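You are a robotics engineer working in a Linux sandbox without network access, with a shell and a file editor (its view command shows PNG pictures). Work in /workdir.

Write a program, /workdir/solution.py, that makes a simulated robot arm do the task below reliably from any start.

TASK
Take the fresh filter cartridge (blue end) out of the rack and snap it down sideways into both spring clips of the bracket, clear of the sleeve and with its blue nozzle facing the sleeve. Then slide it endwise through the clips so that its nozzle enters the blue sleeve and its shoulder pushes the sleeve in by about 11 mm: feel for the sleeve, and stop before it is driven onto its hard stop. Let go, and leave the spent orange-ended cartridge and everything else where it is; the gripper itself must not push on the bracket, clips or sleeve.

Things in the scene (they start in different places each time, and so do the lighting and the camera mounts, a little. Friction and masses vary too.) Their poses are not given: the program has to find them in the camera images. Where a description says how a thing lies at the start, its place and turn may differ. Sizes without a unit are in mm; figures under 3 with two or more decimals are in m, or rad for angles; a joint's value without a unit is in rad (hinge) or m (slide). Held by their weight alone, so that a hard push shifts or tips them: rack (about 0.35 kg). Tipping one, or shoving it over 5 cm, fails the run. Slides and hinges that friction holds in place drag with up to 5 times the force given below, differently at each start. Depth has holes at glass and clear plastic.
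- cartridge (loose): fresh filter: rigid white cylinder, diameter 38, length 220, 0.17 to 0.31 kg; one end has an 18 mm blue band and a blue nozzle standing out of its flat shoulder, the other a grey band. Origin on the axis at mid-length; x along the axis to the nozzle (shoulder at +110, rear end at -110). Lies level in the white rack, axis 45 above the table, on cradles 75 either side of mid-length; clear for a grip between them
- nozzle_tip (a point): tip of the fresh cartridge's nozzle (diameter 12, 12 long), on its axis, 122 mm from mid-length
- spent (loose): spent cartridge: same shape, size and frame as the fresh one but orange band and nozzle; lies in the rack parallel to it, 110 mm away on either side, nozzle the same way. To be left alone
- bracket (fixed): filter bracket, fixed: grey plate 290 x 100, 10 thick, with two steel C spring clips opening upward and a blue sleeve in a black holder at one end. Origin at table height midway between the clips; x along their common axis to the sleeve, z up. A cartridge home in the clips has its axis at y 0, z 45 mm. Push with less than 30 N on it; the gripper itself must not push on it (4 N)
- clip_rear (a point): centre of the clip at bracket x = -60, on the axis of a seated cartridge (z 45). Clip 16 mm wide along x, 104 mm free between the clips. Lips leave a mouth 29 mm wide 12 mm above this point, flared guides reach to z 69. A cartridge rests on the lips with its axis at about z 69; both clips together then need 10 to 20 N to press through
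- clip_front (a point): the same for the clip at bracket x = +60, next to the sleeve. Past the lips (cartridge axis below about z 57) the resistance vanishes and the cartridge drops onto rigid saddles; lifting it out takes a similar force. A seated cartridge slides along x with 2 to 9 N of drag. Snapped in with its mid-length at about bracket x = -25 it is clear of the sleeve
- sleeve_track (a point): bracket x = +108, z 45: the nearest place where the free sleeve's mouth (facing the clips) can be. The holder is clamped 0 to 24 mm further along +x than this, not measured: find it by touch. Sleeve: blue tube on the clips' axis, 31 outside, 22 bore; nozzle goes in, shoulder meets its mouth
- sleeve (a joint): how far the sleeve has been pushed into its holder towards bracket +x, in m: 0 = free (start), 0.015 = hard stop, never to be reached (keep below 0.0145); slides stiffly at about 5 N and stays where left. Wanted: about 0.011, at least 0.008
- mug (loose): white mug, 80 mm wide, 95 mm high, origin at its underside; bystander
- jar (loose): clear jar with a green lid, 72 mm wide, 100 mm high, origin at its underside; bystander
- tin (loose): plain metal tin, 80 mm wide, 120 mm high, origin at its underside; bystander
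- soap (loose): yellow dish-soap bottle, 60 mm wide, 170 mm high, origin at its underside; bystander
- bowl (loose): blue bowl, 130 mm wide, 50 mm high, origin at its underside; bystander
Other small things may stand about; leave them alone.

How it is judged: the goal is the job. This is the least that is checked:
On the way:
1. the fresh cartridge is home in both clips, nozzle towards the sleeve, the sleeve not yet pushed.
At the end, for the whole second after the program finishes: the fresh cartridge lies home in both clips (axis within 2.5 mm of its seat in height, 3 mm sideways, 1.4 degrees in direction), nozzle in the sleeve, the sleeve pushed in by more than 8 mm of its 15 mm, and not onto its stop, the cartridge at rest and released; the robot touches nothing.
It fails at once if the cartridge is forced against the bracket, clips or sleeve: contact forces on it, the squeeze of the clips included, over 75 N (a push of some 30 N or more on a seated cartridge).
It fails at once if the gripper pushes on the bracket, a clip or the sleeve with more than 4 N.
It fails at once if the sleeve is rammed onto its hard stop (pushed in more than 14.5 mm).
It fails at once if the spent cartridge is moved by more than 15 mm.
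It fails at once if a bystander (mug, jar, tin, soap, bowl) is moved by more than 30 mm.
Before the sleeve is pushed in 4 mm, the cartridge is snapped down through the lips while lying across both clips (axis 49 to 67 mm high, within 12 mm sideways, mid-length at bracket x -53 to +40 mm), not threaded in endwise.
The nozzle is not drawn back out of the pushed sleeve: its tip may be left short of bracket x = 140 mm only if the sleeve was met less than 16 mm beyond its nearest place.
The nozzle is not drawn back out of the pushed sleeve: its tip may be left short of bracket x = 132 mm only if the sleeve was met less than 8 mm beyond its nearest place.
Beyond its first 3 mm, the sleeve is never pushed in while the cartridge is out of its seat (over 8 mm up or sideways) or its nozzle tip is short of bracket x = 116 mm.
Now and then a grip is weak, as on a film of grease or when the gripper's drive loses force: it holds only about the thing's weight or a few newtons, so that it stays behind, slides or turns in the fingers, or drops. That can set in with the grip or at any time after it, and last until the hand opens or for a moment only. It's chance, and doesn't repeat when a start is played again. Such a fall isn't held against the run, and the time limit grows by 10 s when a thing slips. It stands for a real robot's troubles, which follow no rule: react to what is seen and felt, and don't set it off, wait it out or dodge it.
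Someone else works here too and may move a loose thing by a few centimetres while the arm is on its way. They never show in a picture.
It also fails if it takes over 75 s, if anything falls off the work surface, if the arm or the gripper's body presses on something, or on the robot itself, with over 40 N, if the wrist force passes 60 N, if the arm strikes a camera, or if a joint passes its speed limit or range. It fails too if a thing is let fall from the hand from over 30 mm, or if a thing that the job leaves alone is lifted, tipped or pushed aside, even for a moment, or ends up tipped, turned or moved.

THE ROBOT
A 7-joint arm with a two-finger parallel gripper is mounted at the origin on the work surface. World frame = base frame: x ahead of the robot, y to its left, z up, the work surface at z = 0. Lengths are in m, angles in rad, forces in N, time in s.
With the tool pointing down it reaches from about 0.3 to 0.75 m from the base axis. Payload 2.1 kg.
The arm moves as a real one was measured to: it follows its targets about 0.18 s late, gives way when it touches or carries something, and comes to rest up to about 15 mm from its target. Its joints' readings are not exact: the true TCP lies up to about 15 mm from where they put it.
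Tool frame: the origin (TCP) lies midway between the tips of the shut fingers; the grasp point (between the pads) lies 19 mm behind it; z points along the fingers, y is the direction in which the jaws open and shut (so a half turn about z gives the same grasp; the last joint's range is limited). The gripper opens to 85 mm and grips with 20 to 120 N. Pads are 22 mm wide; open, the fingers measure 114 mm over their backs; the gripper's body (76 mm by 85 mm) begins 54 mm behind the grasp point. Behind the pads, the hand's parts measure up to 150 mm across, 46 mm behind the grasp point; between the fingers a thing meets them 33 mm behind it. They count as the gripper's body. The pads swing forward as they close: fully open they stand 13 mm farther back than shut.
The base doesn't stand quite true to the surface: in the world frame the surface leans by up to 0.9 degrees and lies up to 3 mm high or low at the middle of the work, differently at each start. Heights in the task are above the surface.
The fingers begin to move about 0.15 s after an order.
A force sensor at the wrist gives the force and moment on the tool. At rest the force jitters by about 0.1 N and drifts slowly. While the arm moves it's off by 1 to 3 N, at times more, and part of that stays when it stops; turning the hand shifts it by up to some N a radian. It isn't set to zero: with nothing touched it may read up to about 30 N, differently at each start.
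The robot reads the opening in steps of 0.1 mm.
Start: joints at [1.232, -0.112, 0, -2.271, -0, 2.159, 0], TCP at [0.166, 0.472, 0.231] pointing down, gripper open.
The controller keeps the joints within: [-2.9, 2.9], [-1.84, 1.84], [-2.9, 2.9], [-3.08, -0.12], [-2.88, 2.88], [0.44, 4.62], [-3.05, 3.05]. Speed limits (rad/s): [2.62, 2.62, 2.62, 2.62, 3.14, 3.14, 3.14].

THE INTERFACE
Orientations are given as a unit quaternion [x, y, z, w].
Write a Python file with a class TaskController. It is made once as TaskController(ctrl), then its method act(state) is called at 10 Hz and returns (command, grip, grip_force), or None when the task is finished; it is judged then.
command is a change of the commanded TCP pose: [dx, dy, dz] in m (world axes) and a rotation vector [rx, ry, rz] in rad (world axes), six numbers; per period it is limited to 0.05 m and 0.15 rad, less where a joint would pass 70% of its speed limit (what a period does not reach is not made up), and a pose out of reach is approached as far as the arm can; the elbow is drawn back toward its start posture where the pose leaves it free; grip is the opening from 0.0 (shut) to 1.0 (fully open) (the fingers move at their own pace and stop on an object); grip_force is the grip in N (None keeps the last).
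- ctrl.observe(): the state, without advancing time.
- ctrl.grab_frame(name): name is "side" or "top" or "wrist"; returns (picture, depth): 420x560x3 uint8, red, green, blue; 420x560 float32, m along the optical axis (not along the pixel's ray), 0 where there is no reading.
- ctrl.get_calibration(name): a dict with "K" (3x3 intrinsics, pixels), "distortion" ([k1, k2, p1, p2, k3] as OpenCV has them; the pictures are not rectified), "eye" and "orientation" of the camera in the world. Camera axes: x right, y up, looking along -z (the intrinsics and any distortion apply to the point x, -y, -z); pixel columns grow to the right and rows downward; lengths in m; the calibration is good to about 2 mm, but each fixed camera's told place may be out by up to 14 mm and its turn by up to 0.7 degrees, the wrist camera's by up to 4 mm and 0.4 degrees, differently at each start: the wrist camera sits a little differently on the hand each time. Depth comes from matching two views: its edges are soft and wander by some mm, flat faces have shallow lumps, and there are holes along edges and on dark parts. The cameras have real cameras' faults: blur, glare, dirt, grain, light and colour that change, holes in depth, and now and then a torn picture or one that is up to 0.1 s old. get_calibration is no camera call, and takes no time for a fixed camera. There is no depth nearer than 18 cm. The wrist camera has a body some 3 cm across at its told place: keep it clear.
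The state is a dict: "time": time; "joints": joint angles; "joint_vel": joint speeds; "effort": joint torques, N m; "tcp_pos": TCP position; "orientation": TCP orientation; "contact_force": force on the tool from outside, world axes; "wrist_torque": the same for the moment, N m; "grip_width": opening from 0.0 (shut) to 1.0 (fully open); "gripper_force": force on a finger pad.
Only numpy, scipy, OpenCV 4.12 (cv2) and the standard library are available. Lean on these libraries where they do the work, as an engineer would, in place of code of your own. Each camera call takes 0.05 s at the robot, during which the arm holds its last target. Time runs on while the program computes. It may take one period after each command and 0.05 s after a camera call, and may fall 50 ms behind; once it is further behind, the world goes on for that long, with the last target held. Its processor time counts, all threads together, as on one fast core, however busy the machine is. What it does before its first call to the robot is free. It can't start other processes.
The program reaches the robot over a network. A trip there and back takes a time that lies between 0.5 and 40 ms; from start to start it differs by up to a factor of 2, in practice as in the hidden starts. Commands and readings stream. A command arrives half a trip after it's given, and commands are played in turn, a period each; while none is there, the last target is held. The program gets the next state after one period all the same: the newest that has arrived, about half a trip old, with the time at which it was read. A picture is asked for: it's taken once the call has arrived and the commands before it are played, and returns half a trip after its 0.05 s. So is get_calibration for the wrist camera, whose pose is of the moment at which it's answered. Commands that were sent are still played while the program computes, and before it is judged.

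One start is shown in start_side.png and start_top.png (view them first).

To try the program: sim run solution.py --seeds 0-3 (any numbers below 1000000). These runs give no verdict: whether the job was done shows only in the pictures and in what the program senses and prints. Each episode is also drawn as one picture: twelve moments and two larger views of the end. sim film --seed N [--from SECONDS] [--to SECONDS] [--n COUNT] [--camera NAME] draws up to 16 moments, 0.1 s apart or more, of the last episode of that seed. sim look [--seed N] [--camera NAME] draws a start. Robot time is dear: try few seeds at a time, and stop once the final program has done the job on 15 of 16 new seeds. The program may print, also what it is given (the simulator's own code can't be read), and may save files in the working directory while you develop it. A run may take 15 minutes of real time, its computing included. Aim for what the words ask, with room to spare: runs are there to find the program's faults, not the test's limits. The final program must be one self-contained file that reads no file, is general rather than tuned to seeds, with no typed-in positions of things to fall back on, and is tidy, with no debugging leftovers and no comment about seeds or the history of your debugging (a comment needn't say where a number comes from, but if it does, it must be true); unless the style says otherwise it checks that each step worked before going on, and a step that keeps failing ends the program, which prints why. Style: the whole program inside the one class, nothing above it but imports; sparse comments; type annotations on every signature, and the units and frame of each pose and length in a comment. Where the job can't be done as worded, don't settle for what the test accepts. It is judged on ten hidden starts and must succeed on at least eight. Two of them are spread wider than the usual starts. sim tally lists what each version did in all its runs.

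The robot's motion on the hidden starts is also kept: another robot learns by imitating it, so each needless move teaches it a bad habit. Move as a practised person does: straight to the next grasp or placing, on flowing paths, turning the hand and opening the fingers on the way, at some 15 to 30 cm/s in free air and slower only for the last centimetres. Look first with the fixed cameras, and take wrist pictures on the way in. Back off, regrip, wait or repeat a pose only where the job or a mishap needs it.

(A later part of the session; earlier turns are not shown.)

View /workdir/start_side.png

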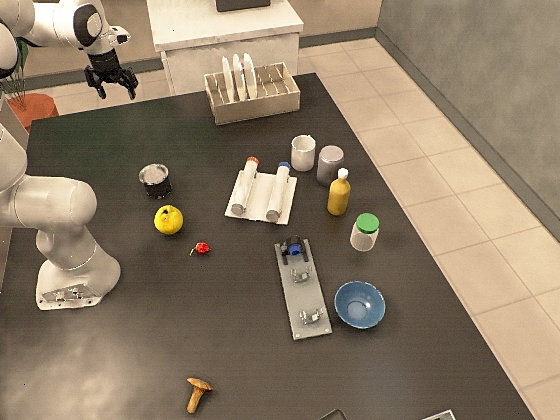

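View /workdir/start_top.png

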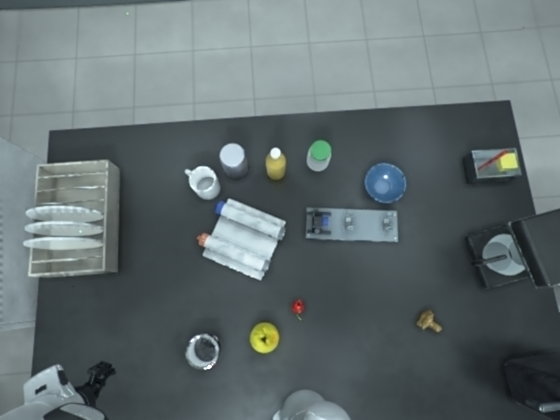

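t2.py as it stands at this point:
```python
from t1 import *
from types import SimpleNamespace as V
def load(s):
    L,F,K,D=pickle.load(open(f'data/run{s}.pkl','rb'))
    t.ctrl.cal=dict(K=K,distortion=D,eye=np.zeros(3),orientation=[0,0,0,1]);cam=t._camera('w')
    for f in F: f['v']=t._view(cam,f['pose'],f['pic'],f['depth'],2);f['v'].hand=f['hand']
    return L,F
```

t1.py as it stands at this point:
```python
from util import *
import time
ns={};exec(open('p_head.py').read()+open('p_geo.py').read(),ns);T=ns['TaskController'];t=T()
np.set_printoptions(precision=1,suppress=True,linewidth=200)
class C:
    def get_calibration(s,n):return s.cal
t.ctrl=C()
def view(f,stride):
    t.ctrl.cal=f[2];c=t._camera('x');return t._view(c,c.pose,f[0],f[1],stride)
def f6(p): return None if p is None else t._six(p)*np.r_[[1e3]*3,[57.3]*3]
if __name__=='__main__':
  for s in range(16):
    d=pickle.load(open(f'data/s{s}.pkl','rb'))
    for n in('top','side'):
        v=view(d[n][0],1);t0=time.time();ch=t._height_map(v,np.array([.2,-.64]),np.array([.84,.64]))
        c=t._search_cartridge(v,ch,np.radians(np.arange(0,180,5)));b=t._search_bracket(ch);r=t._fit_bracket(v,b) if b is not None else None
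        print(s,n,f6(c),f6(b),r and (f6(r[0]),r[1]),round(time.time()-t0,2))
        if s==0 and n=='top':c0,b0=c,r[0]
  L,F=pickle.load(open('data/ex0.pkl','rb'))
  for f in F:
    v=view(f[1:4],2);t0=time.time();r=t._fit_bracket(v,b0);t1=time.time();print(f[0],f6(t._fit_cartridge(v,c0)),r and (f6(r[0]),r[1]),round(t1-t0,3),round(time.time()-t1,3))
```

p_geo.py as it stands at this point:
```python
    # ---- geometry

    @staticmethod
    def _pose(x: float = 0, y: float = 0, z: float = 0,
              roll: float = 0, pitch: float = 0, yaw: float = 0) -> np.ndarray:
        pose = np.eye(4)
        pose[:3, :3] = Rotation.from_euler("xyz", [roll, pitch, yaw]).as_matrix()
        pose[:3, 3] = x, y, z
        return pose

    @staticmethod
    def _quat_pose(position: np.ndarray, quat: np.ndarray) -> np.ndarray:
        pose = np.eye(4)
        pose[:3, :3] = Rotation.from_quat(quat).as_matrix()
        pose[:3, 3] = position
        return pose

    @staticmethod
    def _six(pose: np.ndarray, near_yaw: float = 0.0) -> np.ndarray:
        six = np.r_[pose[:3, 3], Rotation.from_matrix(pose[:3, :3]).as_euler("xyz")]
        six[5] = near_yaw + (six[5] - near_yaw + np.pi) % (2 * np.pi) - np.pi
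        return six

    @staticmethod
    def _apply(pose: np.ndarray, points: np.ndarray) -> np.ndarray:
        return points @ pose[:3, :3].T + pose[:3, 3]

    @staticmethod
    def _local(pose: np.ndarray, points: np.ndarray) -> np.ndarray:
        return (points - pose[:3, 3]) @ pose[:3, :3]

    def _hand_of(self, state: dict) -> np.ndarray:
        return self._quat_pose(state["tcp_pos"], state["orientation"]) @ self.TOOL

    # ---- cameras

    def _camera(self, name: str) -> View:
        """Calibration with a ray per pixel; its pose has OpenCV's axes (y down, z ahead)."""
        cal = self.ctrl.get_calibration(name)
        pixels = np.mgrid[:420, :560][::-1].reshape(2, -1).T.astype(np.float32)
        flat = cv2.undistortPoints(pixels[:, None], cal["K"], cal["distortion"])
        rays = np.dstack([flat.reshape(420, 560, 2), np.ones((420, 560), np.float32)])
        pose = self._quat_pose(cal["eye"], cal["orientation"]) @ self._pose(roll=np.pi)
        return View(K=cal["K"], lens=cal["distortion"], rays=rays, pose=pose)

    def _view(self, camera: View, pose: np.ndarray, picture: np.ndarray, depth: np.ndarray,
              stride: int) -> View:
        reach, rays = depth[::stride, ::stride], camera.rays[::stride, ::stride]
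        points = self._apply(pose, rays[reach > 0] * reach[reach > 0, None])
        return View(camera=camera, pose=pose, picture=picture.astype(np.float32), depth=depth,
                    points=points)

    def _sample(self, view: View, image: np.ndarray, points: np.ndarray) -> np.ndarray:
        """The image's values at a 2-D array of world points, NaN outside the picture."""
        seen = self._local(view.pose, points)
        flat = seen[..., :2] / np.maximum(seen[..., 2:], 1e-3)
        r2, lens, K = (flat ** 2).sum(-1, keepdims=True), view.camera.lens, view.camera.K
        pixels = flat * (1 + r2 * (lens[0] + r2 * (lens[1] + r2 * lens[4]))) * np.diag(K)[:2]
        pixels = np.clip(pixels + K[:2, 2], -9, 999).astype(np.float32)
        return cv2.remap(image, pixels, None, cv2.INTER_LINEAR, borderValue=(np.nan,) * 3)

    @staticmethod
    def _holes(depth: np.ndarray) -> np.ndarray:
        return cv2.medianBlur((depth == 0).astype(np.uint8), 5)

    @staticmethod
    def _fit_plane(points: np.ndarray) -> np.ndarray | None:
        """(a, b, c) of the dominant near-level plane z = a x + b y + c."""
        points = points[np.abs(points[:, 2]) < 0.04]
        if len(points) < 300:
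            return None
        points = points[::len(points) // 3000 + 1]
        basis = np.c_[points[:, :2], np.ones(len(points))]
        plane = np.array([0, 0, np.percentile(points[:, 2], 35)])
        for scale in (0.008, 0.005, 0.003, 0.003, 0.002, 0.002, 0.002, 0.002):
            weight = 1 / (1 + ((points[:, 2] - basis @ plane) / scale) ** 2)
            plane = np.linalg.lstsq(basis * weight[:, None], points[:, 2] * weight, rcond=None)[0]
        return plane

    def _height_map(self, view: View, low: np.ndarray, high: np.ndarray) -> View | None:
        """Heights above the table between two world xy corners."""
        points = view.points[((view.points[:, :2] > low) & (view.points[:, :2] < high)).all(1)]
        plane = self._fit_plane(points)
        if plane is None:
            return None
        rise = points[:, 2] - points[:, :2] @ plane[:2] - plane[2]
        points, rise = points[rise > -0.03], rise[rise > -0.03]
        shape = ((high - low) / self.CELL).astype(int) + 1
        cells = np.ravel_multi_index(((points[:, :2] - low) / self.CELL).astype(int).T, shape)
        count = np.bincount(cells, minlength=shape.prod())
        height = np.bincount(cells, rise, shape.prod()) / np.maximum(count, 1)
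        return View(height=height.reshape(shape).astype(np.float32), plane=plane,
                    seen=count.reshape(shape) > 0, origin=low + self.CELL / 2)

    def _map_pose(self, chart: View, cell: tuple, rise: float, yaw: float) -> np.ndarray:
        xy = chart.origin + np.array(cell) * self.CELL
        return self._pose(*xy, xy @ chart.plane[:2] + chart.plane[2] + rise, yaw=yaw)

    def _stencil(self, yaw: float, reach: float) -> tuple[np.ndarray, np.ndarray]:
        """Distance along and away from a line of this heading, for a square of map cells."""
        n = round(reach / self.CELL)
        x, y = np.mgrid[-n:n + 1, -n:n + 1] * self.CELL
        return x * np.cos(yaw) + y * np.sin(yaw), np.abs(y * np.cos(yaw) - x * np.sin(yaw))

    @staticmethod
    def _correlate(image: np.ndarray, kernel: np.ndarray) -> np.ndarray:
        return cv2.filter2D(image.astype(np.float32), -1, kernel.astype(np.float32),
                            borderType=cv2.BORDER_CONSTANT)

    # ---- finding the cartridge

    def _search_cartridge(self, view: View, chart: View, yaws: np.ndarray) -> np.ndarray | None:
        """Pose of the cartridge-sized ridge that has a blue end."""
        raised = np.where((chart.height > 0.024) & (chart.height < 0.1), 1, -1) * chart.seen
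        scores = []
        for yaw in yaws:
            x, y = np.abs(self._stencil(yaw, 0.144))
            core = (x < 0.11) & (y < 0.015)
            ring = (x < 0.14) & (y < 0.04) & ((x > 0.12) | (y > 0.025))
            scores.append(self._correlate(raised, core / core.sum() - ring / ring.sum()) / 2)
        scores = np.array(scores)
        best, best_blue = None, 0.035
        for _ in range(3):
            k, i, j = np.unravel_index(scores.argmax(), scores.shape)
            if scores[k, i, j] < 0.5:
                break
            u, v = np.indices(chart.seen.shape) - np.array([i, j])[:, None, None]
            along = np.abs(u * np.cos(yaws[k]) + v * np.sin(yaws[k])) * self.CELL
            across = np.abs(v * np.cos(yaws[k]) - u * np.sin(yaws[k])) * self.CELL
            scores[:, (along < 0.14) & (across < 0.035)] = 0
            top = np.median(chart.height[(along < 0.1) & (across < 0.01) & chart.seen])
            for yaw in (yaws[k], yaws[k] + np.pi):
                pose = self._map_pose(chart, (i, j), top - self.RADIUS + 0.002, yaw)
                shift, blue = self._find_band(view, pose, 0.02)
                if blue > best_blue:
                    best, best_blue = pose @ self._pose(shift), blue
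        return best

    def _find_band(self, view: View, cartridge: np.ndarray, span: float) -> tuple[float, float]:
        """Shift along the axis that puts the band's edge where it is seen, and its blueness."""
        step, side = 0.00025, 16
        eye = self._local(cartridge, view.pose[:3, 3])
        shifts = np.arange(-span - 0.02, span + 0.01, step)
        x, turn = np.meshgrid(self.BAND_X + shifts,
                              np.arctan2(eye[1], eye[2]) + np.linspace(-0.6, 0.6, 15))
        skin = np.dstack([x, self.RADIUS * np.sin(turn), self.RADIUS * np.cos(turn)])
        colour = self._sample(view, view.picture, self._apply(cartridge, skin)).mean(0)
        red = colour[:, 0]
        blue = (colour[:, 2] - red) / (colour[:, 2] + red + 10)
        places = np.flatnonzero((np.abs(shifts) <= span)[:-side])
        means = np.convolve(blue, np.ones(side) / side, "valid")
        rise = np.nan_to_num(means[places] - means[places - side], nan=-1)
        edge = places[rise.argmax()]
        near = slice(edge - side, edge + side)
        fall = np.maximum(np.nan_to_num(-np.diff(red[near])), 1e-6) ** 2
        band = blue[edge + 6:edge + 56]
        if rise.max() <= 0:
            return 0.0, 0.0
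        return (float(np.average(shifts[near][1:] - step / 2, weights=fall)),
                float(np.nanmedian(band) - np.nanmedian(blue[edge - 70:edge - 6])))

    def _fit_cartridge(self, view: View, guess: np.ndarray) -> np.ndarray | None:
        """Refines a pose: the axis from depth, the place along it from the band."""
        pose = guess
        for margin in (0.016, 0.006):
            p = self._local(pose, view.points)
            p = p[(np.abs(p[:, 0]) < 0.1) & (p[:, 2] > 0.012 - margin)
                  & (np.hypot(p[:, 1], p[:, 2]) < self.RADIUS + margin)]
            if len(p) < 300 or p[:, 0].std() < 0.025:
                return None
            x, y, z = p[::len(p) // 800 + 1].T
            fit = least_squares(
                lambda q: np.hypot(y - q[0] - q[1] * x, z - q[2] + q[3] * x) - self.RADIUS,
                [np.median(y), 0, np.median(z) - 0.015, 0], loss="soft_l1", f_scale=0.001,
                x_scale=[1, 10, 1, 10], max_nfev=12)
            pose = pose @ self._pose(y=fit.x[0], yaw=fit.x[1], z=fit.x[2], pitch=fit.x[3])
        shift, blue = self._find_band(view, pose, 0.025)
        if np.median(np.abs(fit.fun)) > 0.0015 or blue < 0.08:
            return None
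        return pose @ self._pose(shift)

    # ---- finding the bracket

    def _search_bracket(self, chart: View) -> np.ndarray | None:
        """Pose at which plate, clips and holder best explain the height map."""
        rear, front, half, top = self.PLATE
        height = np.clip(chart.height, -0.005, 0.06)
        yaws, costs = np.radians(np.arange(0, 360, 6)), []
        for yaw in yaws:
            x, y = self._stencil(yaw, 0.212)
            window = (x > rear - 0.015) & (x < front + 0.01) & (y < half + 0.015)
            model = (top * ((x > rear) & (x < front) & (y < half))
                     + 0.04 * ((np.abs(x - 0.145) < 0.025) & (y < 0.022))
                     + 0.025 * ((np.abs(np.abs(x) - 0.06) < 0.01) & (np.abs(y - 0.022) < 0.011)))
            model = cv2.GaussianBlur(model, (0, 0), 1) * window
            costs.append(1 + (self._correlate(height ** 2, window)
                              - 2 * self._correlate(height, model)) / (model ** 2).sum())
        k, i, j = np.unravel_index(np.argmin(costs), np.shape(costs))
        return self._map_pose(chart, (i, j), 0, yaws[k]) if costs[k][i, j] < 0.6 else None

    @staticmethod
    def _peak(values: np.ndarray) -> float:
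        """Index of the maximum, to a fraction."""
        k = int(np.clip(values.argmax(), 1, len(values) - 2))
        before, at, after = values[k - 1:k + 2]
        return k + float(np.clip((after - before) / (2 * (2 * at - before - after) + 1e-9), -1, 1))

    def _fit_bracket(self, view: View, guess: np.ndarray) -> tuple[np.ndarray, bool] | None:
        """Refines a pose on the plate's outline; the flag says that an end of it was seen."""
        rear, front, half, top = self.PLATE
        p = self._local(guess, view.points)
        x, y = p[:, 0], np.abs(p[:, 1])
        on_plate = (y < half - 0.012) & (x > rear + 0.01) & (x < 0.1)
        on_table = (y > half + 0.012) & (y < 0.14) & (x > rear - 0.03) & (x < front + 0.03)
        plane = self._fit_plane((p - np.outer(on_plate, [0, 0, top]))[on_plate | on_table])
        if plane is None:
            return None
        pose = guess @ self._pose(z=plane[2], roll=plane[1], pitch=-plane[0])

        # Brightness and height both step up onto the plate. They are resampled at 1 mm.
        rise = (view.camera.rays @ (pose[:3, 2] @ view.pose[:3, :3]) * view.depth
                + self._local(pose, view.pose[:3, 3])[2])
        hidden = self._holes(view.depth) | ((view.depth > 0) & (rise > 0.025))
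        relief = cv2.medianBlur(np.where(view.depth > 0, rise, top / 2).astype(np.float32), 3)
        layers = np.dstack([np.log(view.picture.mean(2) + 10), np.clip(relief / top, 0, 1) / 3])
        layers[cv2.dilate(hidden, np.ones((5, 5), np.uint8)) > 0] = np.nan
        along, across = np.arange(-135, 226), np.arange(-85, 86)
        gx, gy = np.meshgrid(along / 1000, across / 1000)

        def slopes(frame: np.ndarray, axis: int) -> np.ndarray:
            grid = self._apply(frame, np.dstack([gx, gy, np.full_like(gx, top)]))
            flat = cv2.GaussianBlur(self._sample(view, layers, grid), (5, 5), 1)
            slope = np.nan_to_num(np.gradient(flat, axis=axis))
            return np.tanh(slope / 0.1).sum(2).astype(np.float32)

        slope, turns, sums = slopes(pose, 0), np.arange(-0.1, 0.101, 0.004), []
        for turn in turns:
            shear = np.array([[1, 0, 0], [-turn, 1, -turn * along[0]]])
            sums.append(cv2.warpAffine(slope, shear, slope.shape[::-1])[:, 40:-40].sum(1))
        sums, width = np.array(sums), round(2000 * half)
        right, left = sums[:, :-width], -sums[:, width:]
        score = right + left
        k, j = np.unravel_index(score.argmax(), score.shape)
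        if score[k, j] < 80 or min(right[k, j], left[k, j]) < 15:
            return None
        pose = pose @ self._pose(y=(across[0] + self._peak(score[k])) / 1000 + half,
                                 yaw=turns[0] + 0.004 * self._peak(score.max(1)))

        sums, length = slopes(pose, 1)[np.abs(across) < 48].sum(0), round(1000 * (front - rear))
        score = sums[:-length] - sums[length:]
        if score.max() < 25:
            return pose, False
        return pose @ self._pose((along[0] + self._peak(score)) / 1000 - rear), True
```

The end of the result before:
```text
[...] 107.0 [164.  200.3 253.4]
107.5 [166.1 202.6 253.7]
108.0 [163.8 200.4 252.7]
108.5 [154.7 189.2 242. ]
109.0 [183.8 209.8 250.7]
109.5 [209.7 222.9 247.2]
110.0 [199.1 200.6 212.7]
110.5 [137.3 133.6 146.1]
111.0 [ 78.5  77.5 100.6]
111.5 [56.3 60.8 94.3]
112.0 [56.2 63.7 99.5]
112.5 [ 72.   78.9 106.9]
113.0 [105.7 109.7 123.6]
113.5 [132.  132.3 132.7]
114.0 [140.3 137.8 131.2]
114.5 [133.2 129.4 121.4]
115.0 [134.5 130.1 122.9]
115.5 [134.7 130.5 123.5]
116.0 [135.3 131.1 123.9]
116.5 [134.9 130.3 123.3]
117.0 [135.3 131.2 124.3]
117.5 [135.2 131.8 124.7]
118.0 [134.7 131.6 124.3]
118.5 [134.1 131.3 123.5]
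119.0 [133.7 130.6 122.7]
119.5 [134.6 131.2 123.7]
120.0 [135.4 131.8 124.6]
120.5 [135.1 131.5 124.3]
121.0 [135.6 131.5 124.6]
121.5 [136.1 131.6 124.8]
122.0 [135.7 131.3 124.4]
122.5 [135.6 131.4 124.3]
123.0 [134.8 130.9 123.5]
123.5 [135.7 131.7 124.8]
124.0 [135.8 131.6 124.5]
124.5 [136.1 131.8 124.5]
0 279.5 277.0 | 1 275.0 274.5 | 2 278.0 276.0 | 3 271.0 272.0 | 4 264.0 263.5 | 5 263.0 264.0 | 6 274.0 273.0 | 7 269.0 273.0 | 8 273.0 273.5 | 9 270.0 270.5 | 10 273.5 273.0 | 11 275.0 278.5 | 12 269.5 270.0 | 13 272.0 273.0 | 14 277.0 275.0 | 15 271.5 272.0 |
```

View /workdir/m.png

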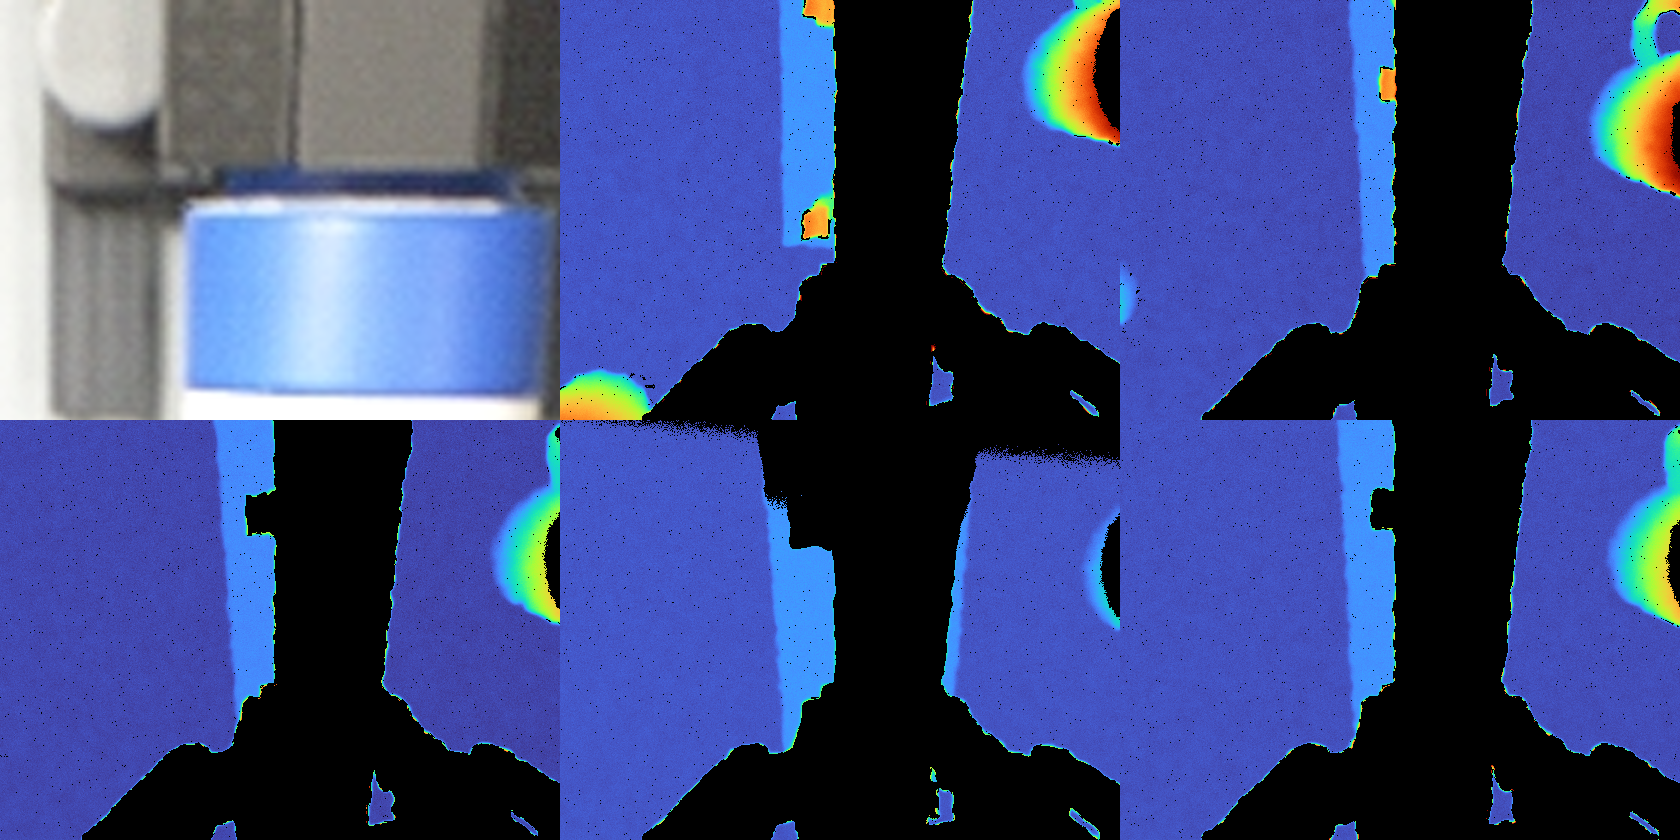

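```bash
cd /workdir; python3 -c "
from t2 import *
L,F=load(0);f=F[-1];b=t._fit_bracket(f['v'],f['br'])[0]
Vs=[(f['v'],b)]
for g in pickle.load(open('data/ex0.pkl','rb'))[1][:2]:
  v=view(g[1:4],2);Vs.append((v,t._fit_bracket(v,b)[0]))
o=[]
for v,b in Vs:
  x,y=np.meshgrid(np.arange(.04,.2,.0001),np.arange(.04,-.01,-.0001))
  im=np.nan_to_num(t._sample(v,v.picture,t._apply(b,np.dstack([x,y,0*x+.0605]))))[...,::-1].astype(np.uint8)
  for k in range(40,200,5):cv2.line(im,((k-40)*10,380),((k-40)*10,410),(0,0,255));cv2.putText(im,str(k),((k-40)*10-10,370),0,.4,(0,0,255))
  o.append(im);print(f6(b),t._local(b,v.pose[:3,3])*1e3)
cv2.imwrite('m.png',np.vstack(o))"
cat > snap.py <<'E'
import numpy as np
ZZ=np.array([44,46,49,52,54.6,59.5,62,63.5,64.8,66.3,67.5,68.7,70,71.5])*1e-3
def sim(P,rule,m=5,D=75,K=540,fr=2.,dead=.09,off=0,pull=-3,ph=0,verb=False):
    FF=np.array([0,pull,pull,3,9,15.3,16.8,16.7,16.1,14.1,11.4,6.5,2.5,0])*P/16.8
    z=.074;v=0;cs=[z-ph];dt=.001;S={};hist=[z]
    for n in range(7000):
        t=n*dt
        if n%100==0:
            zm=hist[max(len(hist)-21,0)]+off;vm=(hist[max(len(hist)-21,0)]-hist[max(len(hist)-31,0)])/.01
            cs.append(rule(S,zm,vm,cs[-1]+off)-off)
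            if verb:print(round(t,1),round(zm*1e3,1),round(vm*1e3),round((cs[-1]-zm)*1e3,1))
        u=max(t-dead,0)*10;c=np.interp(u,np.arange(len(cs)),cs)
        F=np.interp(z,ZZ,FF);f=K*(c-z)-D*v+F*.6;lim=fr+abs(F)*.4
        if v==0 and abs(f)<lim:a=0
        else:a=(f-lim*np.sign(v if v else f))/m
        nv=v+a*dt;v=0 if nv*v<0 else nv;z+=v*dt;hist.append(z)
        if z<.045:
            c=np.interp(u+.2,np.arange(len(cs)),cs);return -v*m*1.1/.04+max(K*(z-c)-fr,-5),t,-v
    return 99,7,0
def mk(zt,lead,up,slow,again):
    def r(S,z,v,c):
        if S.get('w',0)>0:S['w']-=1;return c
        if z+lead*v<zt and v<-.008 and c<.045+up-.004 : S['w']=1;S['n']=1;return .045+up
        return c-(again if 'n' in S else .004 if z>.0665 else slow)
    return r
if __name__=='__main__':
    print(sim(16.8,lambda S,z,v,c:c-.003,verb=True))
    rng=np.random.default_rng(0);cases=[dict(P=rng.uniform(11,21),off=rng.uniform(-1,1)*1e-3,ph=rng.uniform(0,.004),dead=rng.uniform(.07,.1),m=rng.uniform(4,7),fr=rng.uniform(1,3)) for _ in range(16)]
    for zt,lead,up,slow,again in [(0,0,0,.003,.003),(0,0,0,.0015,.003)]+[(zt,.2,up,sl,.003) for zt in(.054,.057,.059,.061) for up in (-.006,0.002,.01) for sl in (.002,)]:
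        o=np.array([sim(rule=mk(zt,lead,up,slow,again),**c) for c in cases]);print(zt,lead,up,slow,'peak mean %.1f max %.1f time %.1f'%(o[:,0].mean(),o[:,0].max(),o[:,1].mean()))
E
python3 snap.py
```

View /workdir/m.png

```text
[511.1 272.9  10.5  -0.6  -0.4  71. ] [123.7  17.1 297.8]
[510.5 266.1  10.6  -0.5  -0.4  71. ] [142.6  20.7 350.5]
[510.6 267.4  10.7  -0.6  -0.4  71.1] [190.6  20.  240.6]
0.0 74.0 0 -3.0
0.1 74.0 0 -6.0
0.2 74.0 0 -9.0
0.3 73.9 -4 -11.9
0.4 72.7 -18 -13.7
0.5 70.4 -22 -14.4
0.6 69.5 0 -16.5
0.7 69.4 -4 -19.4
0.8 68.8 -5 -21.8
0.9 68.4 -3 -24.4
1.0 68.1 -4 -27.1
1.1 67.7 -3 -29.7
1.2 67.4 -4 -32.4
1.3 66.8 -7 -34.8
1.4 66.2 -6 -37.2
1.5 65.5 -8 -39.5
1.6 64.6 -10 -41.6
1.7 63.4 -14 -43.4
1.8 61.7 -21 -44.7
1.9 58.8 -38 -44.8
2.0 52.6 -90 -41.6
(np.float64(35.9844083261547), 2.037, np.float64(0.15852211778006897))
0 0 0 0.003 peak mean 37.8 max 49.7 time 1.6
0 0 0 0.0015 peak mean 32.5 max 44.3 time 1.8
0.054 0.2 -0.006 0.002 peak mean 20.2 max 44.3 time 1.7
0.054 0.2 0.002 0.002 peak mean 14.8 max 43.8 time 1.8
0.054 0.2 0.01 0.002 peak mean 12.8 max 43.3 time 2.0
0.057 0.2 -0.006 0.002 peak mean 12.4 max 21.8 time 1.8
0.057 0.2 0.002 0.002 peak mean 7.6 max 19.9 time 2.1
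0.057 0.2 0.01 0.002 peak mean 8.0 max 19.7 time 2.6
0.059 0.2 -0.006 0.002 peak mean 14.0 max 19.7 time 2.1
0.059 0.2 0.002 0.002 peak mean 9.5 max 25.4 time 2.5
0.059 0.2 0.01 0.002 peak mean 10.5 max 26.5 time 3.0
0.061 0.2 -0.006 0.002 peak mean 17.3 max 35.6 time 2.5
0.061 0.2 0.002 0.002 peak mean 8.2 max 20.3 time 3.1
0.061 0.2 0.01 0.002 peak mean 5.9 max 15.2 time 3.7
```

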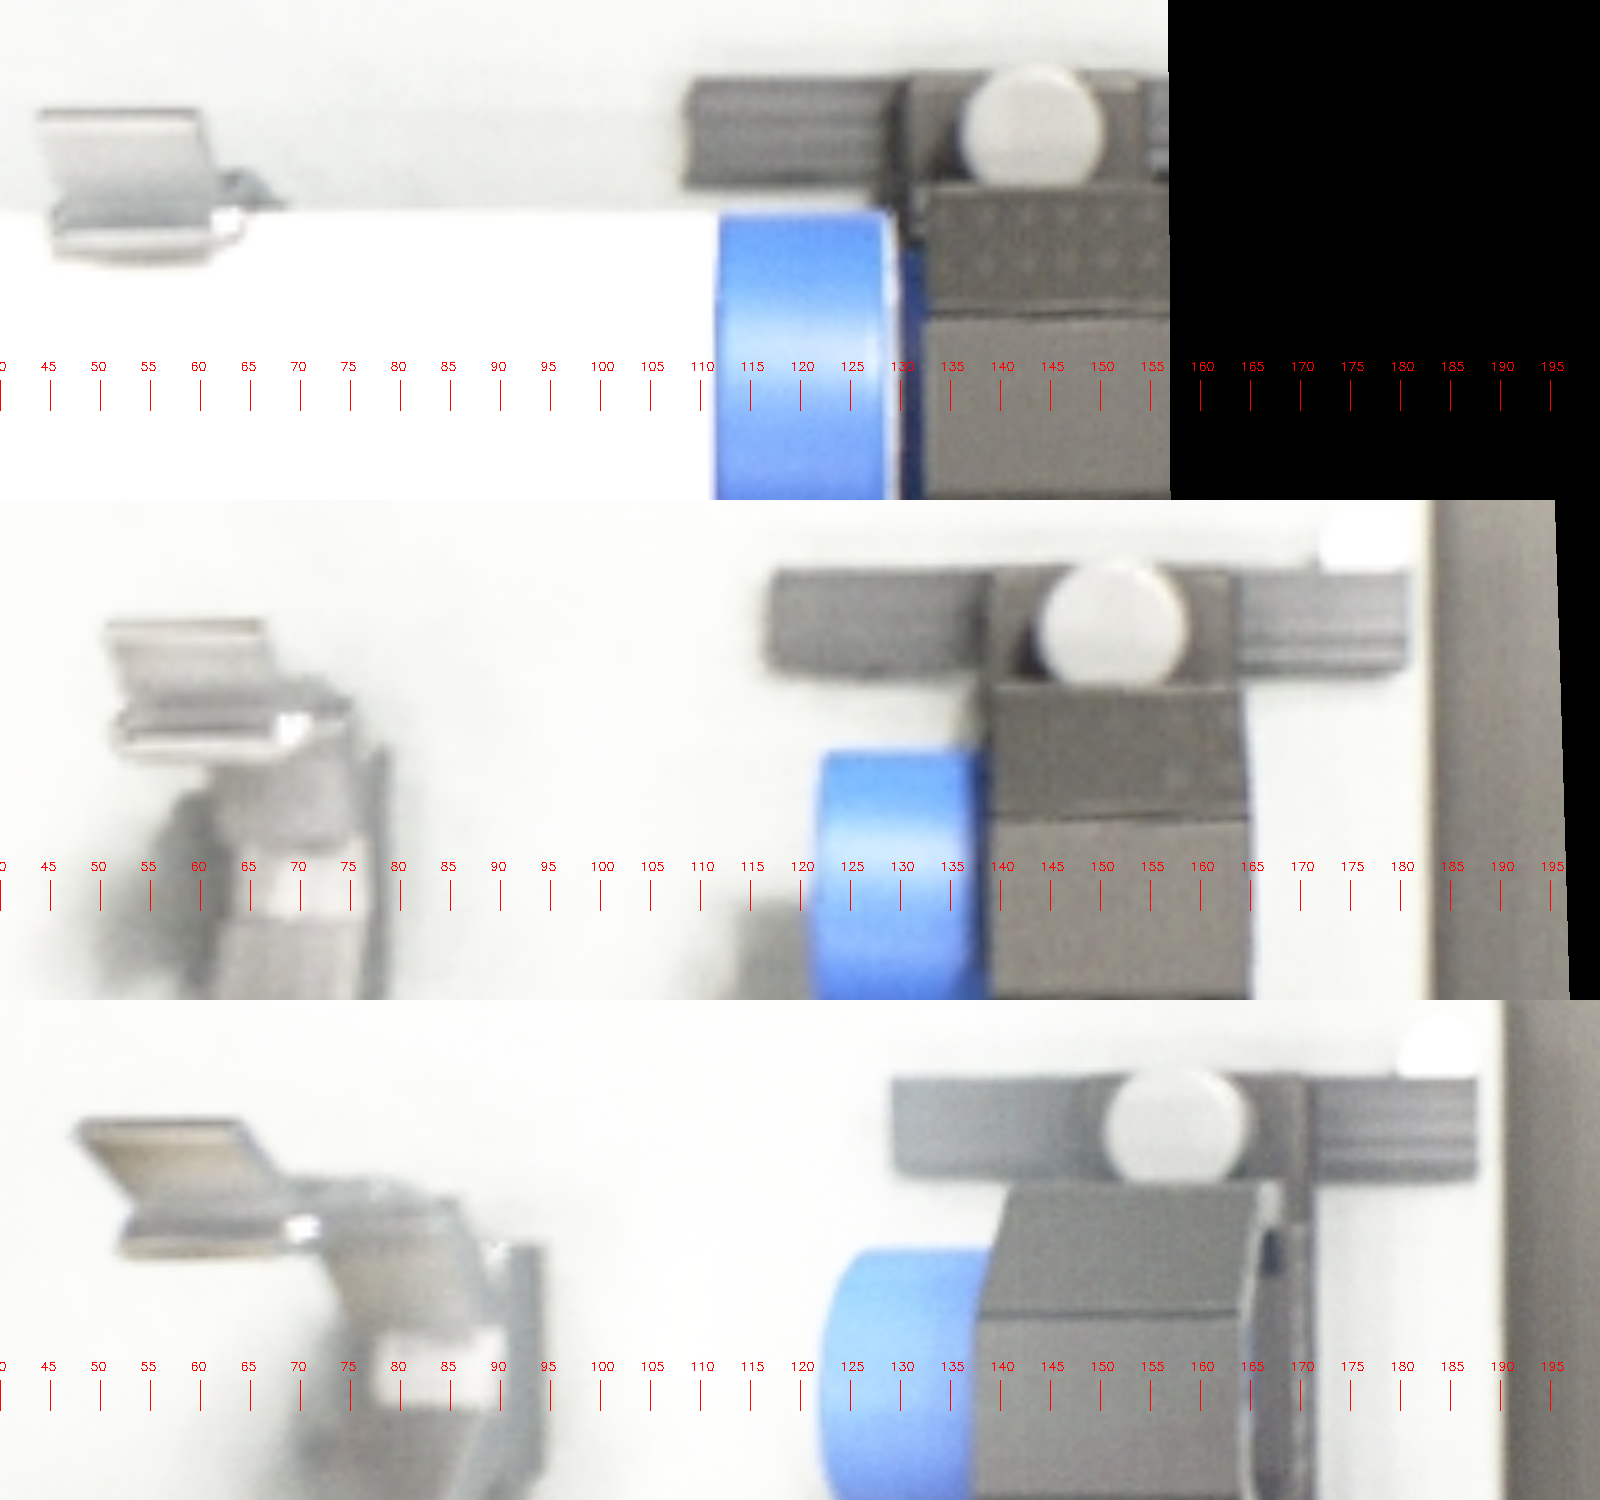

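```bash
cd /workdir; python3 - <<'E'
s=open('p_geo.py').read()
# band finder
a=s.index('    def _find_band');b=s.index('    def _fit_cartridge')
s=s[:a]+'''    @staticmethod
    def _blueness(colour: np.ndarray) -> np.ndarray:
        return (colour[..., 2] - colour[..., 0]) / (colour[..., 2] + colour[..., 0] + 10)

    def _skin(self, view: View, cartridge: np.ndarray, xs: np.ndarray) -> np.ndarray:
        """Mean colour of the side facing the camera, at places xs along the cartridge."""
        eye = self._local(cartridge, view.pose[:3, 3])
        x, turn = np.meshgrid(xs, np.arctan2(eye[1], eye[2]) + np.linspace(-0.6, 0.6, 15))
        skin = np.dstack([x, self.RADIUS * np.sin(turn), self.RADIUS * np.cos(turn)])
        return self._sample(view, view.picture, self._apply(cartridge, skin)).mean(0)

    def _find_band(self, view: View, cartridge: np.ndarray, span: float) -> float | None:
        """Shift along the axis that puts the band's edge where it is seen."""
        step, side = 0.00025, 12
        shifts = np.arange(-span, span, step)
        colour = self._skin(view, cartridge, self.BAND_X + shifts)
        means = np.convolve(self._blueness(colour), np.ones(side) / side, "valid")
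        rise = np.nan_to_num(means[side:] - means[:-side])
        if rise.max() < 0.05:
            return None
        # The first strong rise is the band's; the nozzle and the sleeve lie beyond it.
        first = np.argmax(rise > 0.5 * rise.max())
        start = first + rise[first:first + 2 * side].argmax()
        near = slice(start, start + 2 * side)
        fall = np.maximum(-np.diff(colour[near, 0]), 1e-6) ** 2
        return float(np.average(shifts[near][1:] - step / 2, weights=fall))

'''+s[b:]
s=s.replace('''        shift, blue = self._find_band(view, pose, 0.025)
        if np.median(np.abs(fit.fun)) > 0.0015 or blue < 0.08:
            return None
        return pose @ self._pose(shift)
''','''        shift = self._find_band(view, pose, 0.035)
        if np.median(np.abs(fit.fun)) > 0.0015 or shift is None:
            return None
        pose = pose @ self._pose(shift)
        return pose if self._end_tint(view, pose) > 0.06 else None

    def _end_tint(self, view: View, cartridge: np.ndarray) -> float:
        """How much bluer than the body the band is: positive for blue, negative for orange."""
        blue = self._blueness(self._skin(view, cartridge, np.arange(0.05, 0.108, 0.001)))
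        body, band = blue[:30], blue[46:]
        if np.isnan(body).all() or np.isnan(band).all():
            return 0.0
        return float(np.nanmean(band) - np.nanmean(body))

    def _fit_held(self, view: View) -> np.ndarray | None:
        """Pose of the carried cartridge in the hand frame, from its outline in the depth."""
        rows, middle = np.arange(8, 250, 4), 318
        near = (self._holes(view.depth) > 0)[rows]
        rows, near = rows[near[:, middle]], near[near[:, middle]]
        if len(rows) < 25:
            return None
        columns = np.r_[middle - near[:, middle::-1].argmin(1), middle + near[:, middle:].argmin(1)]
        rays = self.wrist.rays[np.r_[rows, rows], columns] @ self.mount[:3, :3].T
        sides = np.repeat([1, -1], len(rows))

        def misfit(q: np.ndarray) -> np.ndarray:
            normals = np.cross(rays, [np.cos(q[2]), 0, -np.sin(q[2])])
            normals /= np.linalg.norm(normals, axis=1, keepdims=True)
            return normals @ ([0, q[0], q[1]] - self.mount[:3, 3]) - sides * self.OUTLINE

        start = self._six(self.held)
        fit = least_squares(misfit, [0, start[2], start[4]], loss="soft_l1", f_scale=0.0003,
                            x_scale=[1, 4, 40], max_nfev=20)
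        if np.percentile(np.abs(fit.fun), 70) > 0.001 or abs(fit.x[0]) > 0.003:
            return None
        pose = self._pose(z=fit.x[1], pitch=fit.x[2])
        shift = self._find_band(view, view.hand @ pose, 0.045)
        # A band that is out of sight has slid forward, out of the picture.
        return pose @ self._pose(0.012 if shift is None else shift)

    def _band_offset(self, view: View) -> np.ndarray | None:
        """How far the held cartridge's band lies ahead of and above its expected place."""
        cartridge = view.hand @ self.held
        shift = self._find_band(view, cartridge, 0.045)
        if shift is None:
            return None
        x, y = np.meshgrid(self.BAND_X + shift + np.linspace(0.0015, 0.004, 6),
                           np.arange(-0.034, 0.034, 0.0002))
        across = self._apply(cartridge, np.dstack([x, y, np.zeros_like(x)]))
        blue = np.nan_to_num(self._blueness(self._sample(view, view.picture, across)).mean(1))
        limit = (np.median(blue[110:230]) + np.median(np.r_[blue[:30], blue[-30:]])) / 2
        inside = np.flatnonzero(np.convolve(blue > limit, np.ones(9), "same") > 4)
        if len(inside) < 100:
            return None
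        eye = self._local(cartridge, view.pose[:3, 3])
        left, right = np.arctan2(y[inside[[0, -1]], 0] - eye[1], eye[2])
        depth = self.RADIUS / np.sin((right - left) / 2) * np.cos((right + left) / 2)
        return np.array([shift, eye[2] - depth])
''')
s=s.replace('''            for yaw in (yaws[k], yaws[k] + np.pi):
                pose = self._map_pose(chart, (i, j), top - self.RADIUS + 0.002, yaw)
                shift, blue = self._find_band(view, pose, 0.02)
                if blue > best_blue:
                    best, best_blue = pose @ self._pose(shift), blue
''','''            poses = [self._map_pose(chart, (i, j), top - self.RADIUS + 0.002, yaw)
                     for yaw in (yaws[k], yaws[k] + np.pi)]
            tints = [self._end_tint(view, pose) for pose in poses]
            if max(tints) > max(best_blue, -min(tints)):
                best, best_blue = poses[np.argmax(tints)], max(tints)
''').replace('None, 0.035\n','None, 0.025\n')
a=s.index('    def _fit_bracket')
s=s[:a]+'''    def _fit_bracket(self, view: View, guess: np.ndarray) -> np.ndarray | None:
        """Refines all of a pose but its x, on the table's plane and the plate's long edges."""
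        rear, front, half, top = self.PLATE
        p = self._local(guess, view.points)
        x, y = p[:, 0], np.abs(p[:, 1])
        on_plate = (y < half - 0.012) & (x > rear + 0.01) & (x < 0.1)
        on_table = (y > half + 0.012) & (y < 0.14) & (x > rear - 0.03) & (x < front + 0.03)
        plane = self._fit_plane((p - np.outer(on_plate, [0, 0, top]))[on_plate | on_table])
        if plane is None:
            return None
        pose = guess @ self._pose(z=plane[2], roll=plane[1], pitch=-plane[0])

        # Brightness and height both step up onto the plate; they are resampled at 1 mm.
        rise = self._rise(view, pose)
        relief = np.clip(np.where(view.depth > 0, rise / top, 0.5), 0, 1).astype(np.float32)
        layers = np.dstack([np.log(view.picture.mean(2) + 10), cv2.medianBlur(relief, 3) / 2])
        hidden = self._holes(view.depth) | (rise > 0.025)
        layers[cv2.dilate(hidden, np.ones((5, 5), np.uint8)) > 0] = np.nan
        x, y = np.meshgrid(np.arange(rear, front, 0.001), np.arange(-0.09, 0.0905, 0.001))
        flat = self._sample(view, layers, self._apply(pose, np.dstack([x, y, x * 0 + top])))
        slope = np.nan_to_num(np.gradient(cv2.GaussianBlur(flat, (5, 5), 1), axis=0))
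        slope = (np.tanh(slope / 0.25)).sum(2).astype(np.float32)
        turns, width, scores = np.arange(-0.1, 0.101, 0.004), round(2000 * half), []
        for turn in turns:
            shear = np.array([[1, 0, 0], [-turn, 1, -turn * 1000 * rear]])
            sums = cv2.warpAffine(slope, shear, slope.shape[::-1]).sum(1)
            scores.append(sums[:-width] - sums[width:])
        scores = np.array(scores)
        if scores.max() < 50:
            return None
        best = scores.max(1)
        return pose @ self._pose(y=y[0, 0] + half + self._peak(scores[best.argmax()]) / 1000,
                                 yaw=turns[0] + 0.004 * self._peak(best))

    def _rise(self, view: View, frame: np.ndarray) -> np.ndarray:
        """Each pixel's z in the given frame, 0 where there is no depth."""
        up = (frame[:3, 2] @ view.pose[:3, :3]).astype(np.float32)
        rise = view.camera.rays @ up * view.depth + self._local(frame, view.pose[:3, 3])[2]
        return np.where(view.depth > 0, rise, 0)

    def _find_clips(self, view: View, bracket: np.ndarray) -> float | None:
        """Shift along the bracket that puts the clips' flared guides where they are seen."""
        tall = (self._holes(view.depth) | (self._rise(view, bracket) > 0.045)).astype(np.float32)
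        shifts, score = np.arange(-0.05, 0.0505, 0.001), 0
        for clip in (-0.06, 0.06):
            x, y = np.meshgrid(clip + shifts, np.outer([-1, 1], np.arange(0.022, 0.0285, 0.001)))
            guides = self._apply(bracket, np.dstack([x, y, 0.046 + 0.8 * np.abs(y)]))
            seen = np.nan_to_num(self._sample(view, tall, guides), nan=1)
            inside, flank = cv2.blur(seen, (17, 1)), cv2.blur(seen, (7, 1))
            bump = inside[:, 12:-12] - np.maximum(flank[:, :-24], flank[:, 24:])
            score = score + np.maximum(bump, 0).sum(0)
        if score.max() < 1.5:
            return None
        return float(np.average(shifts[12:-12], weights=np.maximum(score - score.max() / 2, 0)))

    def _find_holder(self, view: View) -> float | None:
        """Bracket x of the holder's face, where the sleeve's blue ends."""
        step = 0.00025
        x, y = np.meshgrid(np.arange(0.118, 0.165, step), np.linspace(-0.004, 0.004, 15))
        strip = self._apply(self.bracket, np.dstack([x, y, x * 0 + self.SEAT_Z + 0.0153]))
        blue = self._blueness(self._sample(view, view.picture, strip).mean(0))
        blue = np.convolve(blue[~np.isnan(blue)], np.ones(5) / 5, "same")
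        if len(blue) < 50:
            return None
        plain, full = np.median(blue[-16:]), blue.max()
        last = np.flatnonzero(blue >= plain + 0.35 * (full - plain))[-1]
        if full - plain < 0.08 or last > len(blue) - 18:
            return None
        return float(x[0, last] + step / 2)

'''
open('p_geo.py','w').write(s)
E
python3 - <<'E'
s=open('/workdir/p_head.py').read()
s=s.replace("    BAND_X","    OUTLINE = 0.0198  # m, the radius as it appears in the depth picture's holes\n    BAND_X")
open('/workdir/p_head.py','w').write(s)
E
sed -i "s/r and (f6(r\[0\]),r\[1\])/f6(r)/g; s/c,r\[0\]/c,r/" t1.py
cat > t3.py <<'E'
from t2 import *
import sys
for s in sys.argv[1:]:
  L,F=load(s);t.wrist=F[0]['v'].camera;t.held=np.eye(4);b0=F[-1]['br']
  for f in F[1:]:
    v=f['v'];t.mount=np.linalg.inv(v.hand)@v.pose;t0=time.time()
    h=t._fit_held(v);o=t._band_offset(v);b=t._fit_bracket(v,b0);x=None;hf=None
    if b is not None:
        x=t._find_clips(v,b);t.bracket=b@t._pose(x or 0);hf=t._find_holder(v)
    c=t._fit_cartridge(v,f['cart'])
    print(f['tag'],'%.1f'%f['t'],(t._local(b0,v.hand[:3,3])*1e3).round(),'held',h is not None and f6(h)[[0,2,4]],'band',o is not None and o*1e3,'br',b is not None and f6(np.linalg.inv(b0)@b),x and round(x*1e3,1),hf and round(hf*1e3,1),'c',f6(c),round(time.time()-t0,2))
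E
export OMP_NUM_THREADS=1; python3 t1.py | cut -c1-170 | head -36; python3 t3.py 0
```

```text
0 top [562.  -86.   48.9   0.    0.   95. ] [514.  274.    8.1   0.    0.   72. ] [509.5 275.5   7.3   0.7  -0.5  70. ] 0.66
0 side [550.  -70.   36.1   0.    0.  100. ] [494.  282.   -2.2   0.    0.   72. ] [493.8 282.1  -1.    1.1  -0.2  70.6] 0.55
1 top [382.  362.   42.2   0.    0.   95. ] [ 478.  -150.    -8.3    0.     0.   108. ] [ 479.  -149.7   -8.4    0.5   -0.9  108. ] 0.5
1 side [390.  326.   39.1   0.    0.  100. ] [ 490.  -170.    -4.2    0.     0.   108. ] [ 487.  -171.    -4.     0.8   -0.   107.7] 0.49
2 top [ 518.  -222.    44.5    0.     0.    70. ] [542. 198.   5.   0.   0.  72.] [543.1 197.6   5.    0.   -0.9  73.4] 0.5
2 side [ 518.  -202.    42.1    0.     0.    70. ] [542.  210.    5.4   0.    0.   72. ] [540.4 210.5   5.1  -0.6  -0.7  73.2] 0.49
3 top [602.  166.   50.8   0.    0.   85. ] [ 566.  -330.     7.3    0.     0.    96. ] [ 559.1 -330.7    7.7   -0.8    0.2   93.5] 0.51
3 side [606.  170.   33.8   0.    0.   80. ] [ 562.  -318.    -7.3    0.     0.    90. ] [ 563.9 -318.    -7.8   -0.9    0.3   93. ] 0.57
4 top [ 422. -278.   35.    0.    0.   55.] [590. 118. -12.   0.   0.  72.] [587.2 118.9 -12.7   0.7  -0.   72. ] 0.51
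4 side [ 426.  -270.    42.9    0.     0.    55. ] [590.  122.   -2.6   0.    0.   72. ] [588.7 122.4  -1.7   1.1  -0.   73.2] 0.49
5 top [542.  314.   46.6   0.    0.   80. ] [ 466.  -294.    -2.6    0.     0.    84. ] [ 460.  -293.4   -3.     0.4   -0.6   80.9] 0.5
5 side [534.  314.   53.7   0.    0.   80. ] [ 466.  -290.    -3.5    0.     0.    84. ] [ 463.1 -289.7   -3.2    0.5   -1.2   81.5] 0.48
6 top [566.  -98.   46.8   0.    0.   75. ] [434.  266.    1.9   0.    0.   84. ] [434.9 265.9   1.9   0.4   0.6  85.4] 0.48
6 side [574.  -86.   51.4   0.    0.   70. ] [446.  278.    9.9   0.    0.   84. ] [449.2 277.7  10.7   0.8  -0.1  84.6] 0.47
7 top [566.  286.   48.8   0.    0.  120. ] [ 450.  -166.    -0.9    0.     0.    78. ] [ 451.6 -166.4   -1.1   -0.7   -0.9   79.5] 0.48
7 side None [ 446.  -146.    -8.3    0.     0.    78. ] [ 448.4 -146.5   -7.7    0.1   -0.6   79.3] 0.48
8 top [ 558.  -234.    51.9    0.     0.    95. ] [446.  242.    7.4   0.    0.  102. ] [442.2 241.2   7.    0.4   0.  101.2] 0.47
8 side [ 554.  -230.    38.6    0.     0.    95. ] [438.  238.   -8.9   0.    0.  102. ] [438.3 238.1  -9.7   0.3   0.2 101.3] 0.49
9 top [594.  266.   43.9   0.    0.  100. ] [ 478.  -262.     3.9    0.     0.   102. ] [ 474.2 -262.8    4.     0.7    0.4  100.7] 0.49
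9 side [570.  270.   32.5   0.    0.  100. ] [ 458.  -250.    -8.6    0.     0.   102. ] [ 453.9 -250.9   -8.6    0.7   -0.4  101.6] 0.48
10 top [ 434. -274.   50.    0.    0.  105.] [510.  230.   12.6   0.    0.   78. ] [505.5 231.   13.    1.   -0.6  75.4] 0.48
10 side [ 434.  -254.    53.6    0.     0.   105. ] [506.  250.   14.7   0.    0.   78. ] [502.9 250.7  14.4   0.6  -1.1  75.8] 0.49
11 top [ 506.  -126.    45.4    0.     0.    75. ] [446.  270.   -1.9   0.    0.   72. ] [446.8 269.7  -1.8   0.1   0.2  71.6] 0.5
11 side [ 522.  -114.    49.3    0.     0.    75. ] [466. 274.   4.   0.   0.  72.] [465.  274.3   3.2  -0.6  -0.1  71.4] 0.5
12 top [566.  314.   43.1   0.    0.   75. ] [ 506.  -134.    -1.3    0.     0.    78. ] [ 501.9 -133.1   -1.9   -1.1   -0.4   76.9] 0.49
12 side [546.  306.   44.2   0.    0.   75. ] [ 498.  -130.     3.1    0.     0.    78. ] [ 495.  -129.4    2.3   -0.2    0.5   77.9] 0.49
13 top [510.  274.   59.2   0.    0.   85. ] [ 530.  -170.    13.1    0.     0.    78. ] [ 533.8 -170.8   12.4   -0.1   -0.3   80.2] 0.51
13 side [490.  262.   51.3   0.    0.   85. ] [ 514.  -174.     4.5    0.     0.    78. ] [ 515.8 -174.4    4.5    1.4   -0.4   80.4] 0.5
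14 top [618.  190.   36.2   0.    0.  100. ] [ 602.  -218.    -4.9    0.     0.   108. ] [ 595.3 -220.2   -4.8   -0.     0.5  104.9] 0.6
14 side [614.  166.   37.9   0.    0.  105. ] [ 598.  -230.    -3.1    0.     0.   108. ] [ 592.6 -231.7   -2.7   -0.5    0.9  104.7] 0.61
15 top [ 422. -350.   40.    0.    0.   85.] [602.  226.    3.1   0.    0.   72. ] [599.4 226.8   4.    0.4  -0.5  71.8] 0.66
15 side [ 414.  -334.    29.8    0.     0.    85. ] [598.  230.   -8.9   0.    0.   72. ] [597.4 230.2  -7.6  -0.5  -0.5  72. ] 0.62
b None [513.1 274.1  10.7  -0.6  -0.4  71. ] 0.041 0.002
b None [513.2 274.1  10.8  -0.6  -0.4  71.3] 0.036 0.001
b None [510.8 274.9  10.   -0.5  -0.4  71.2] 0.027 0.001
mv None [514.  273.8  10.1  -0.6  -0.3  71. ] 0.029 0.001
approach 3.6 [-285. -122.  219.] held False band False br False None None c [558.7 -93.8  52.5   0.    0.5  97.3] 0.04
approach 4.0 [-317. -163.  209.] held False band [-11.1 -25.3] br False None None c [556.9 -94.7  51.1  -0.    0.5  97.3] 0.01
approach 4.4 [-329. -174.  174.] held False band [-3.8 47. ] br False None None c [556.8 -93.4  50.1   0.    0.5  97.5] 0.01
approach 4.8 [-329. -171.  139.] held False band [-3.3 36.1] br False None None c [556.7 -92.5  50.9   0.    0.6  97.6] 0.01
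approach 5.2 [-330. -165.  113.] held False band [ -3.3 -70.5] br False None None c [556.9 -91.8  50.8   0.    0.7  97.7] 0.01
close 7.5 [-330. -165.   43.] held False band [1.7 2.8] br False None None c None 0.01
carry 8.2 [-318. -164.  105.] held [ 2.2 -2.7 -1.8] band [1.6 3.3] br False None None c None 0.01
carry 8.7 [-258. -135.  152.] held [ 2.  -1.7 -1.5] band [1.6 1.6] br False None None c None 0.01
carry 9.0 [-190.  -88.  142.] held [ 2.  -1.7 -1.4] band [1.6 1.6] br False None None c None 0.04
Traceback (most recent call last):
  File "/workdir/t3.py", line 9, in <module>
    x=t._find_clips(v,b);t.bracket=b@t._pose(x or 0);hf=t._find_holder(v)
                                                        ~~~~~~~~~~~~~~^^^
  File "<string>", line 356, in _find_holder
ValueError: v cannot be empty
```

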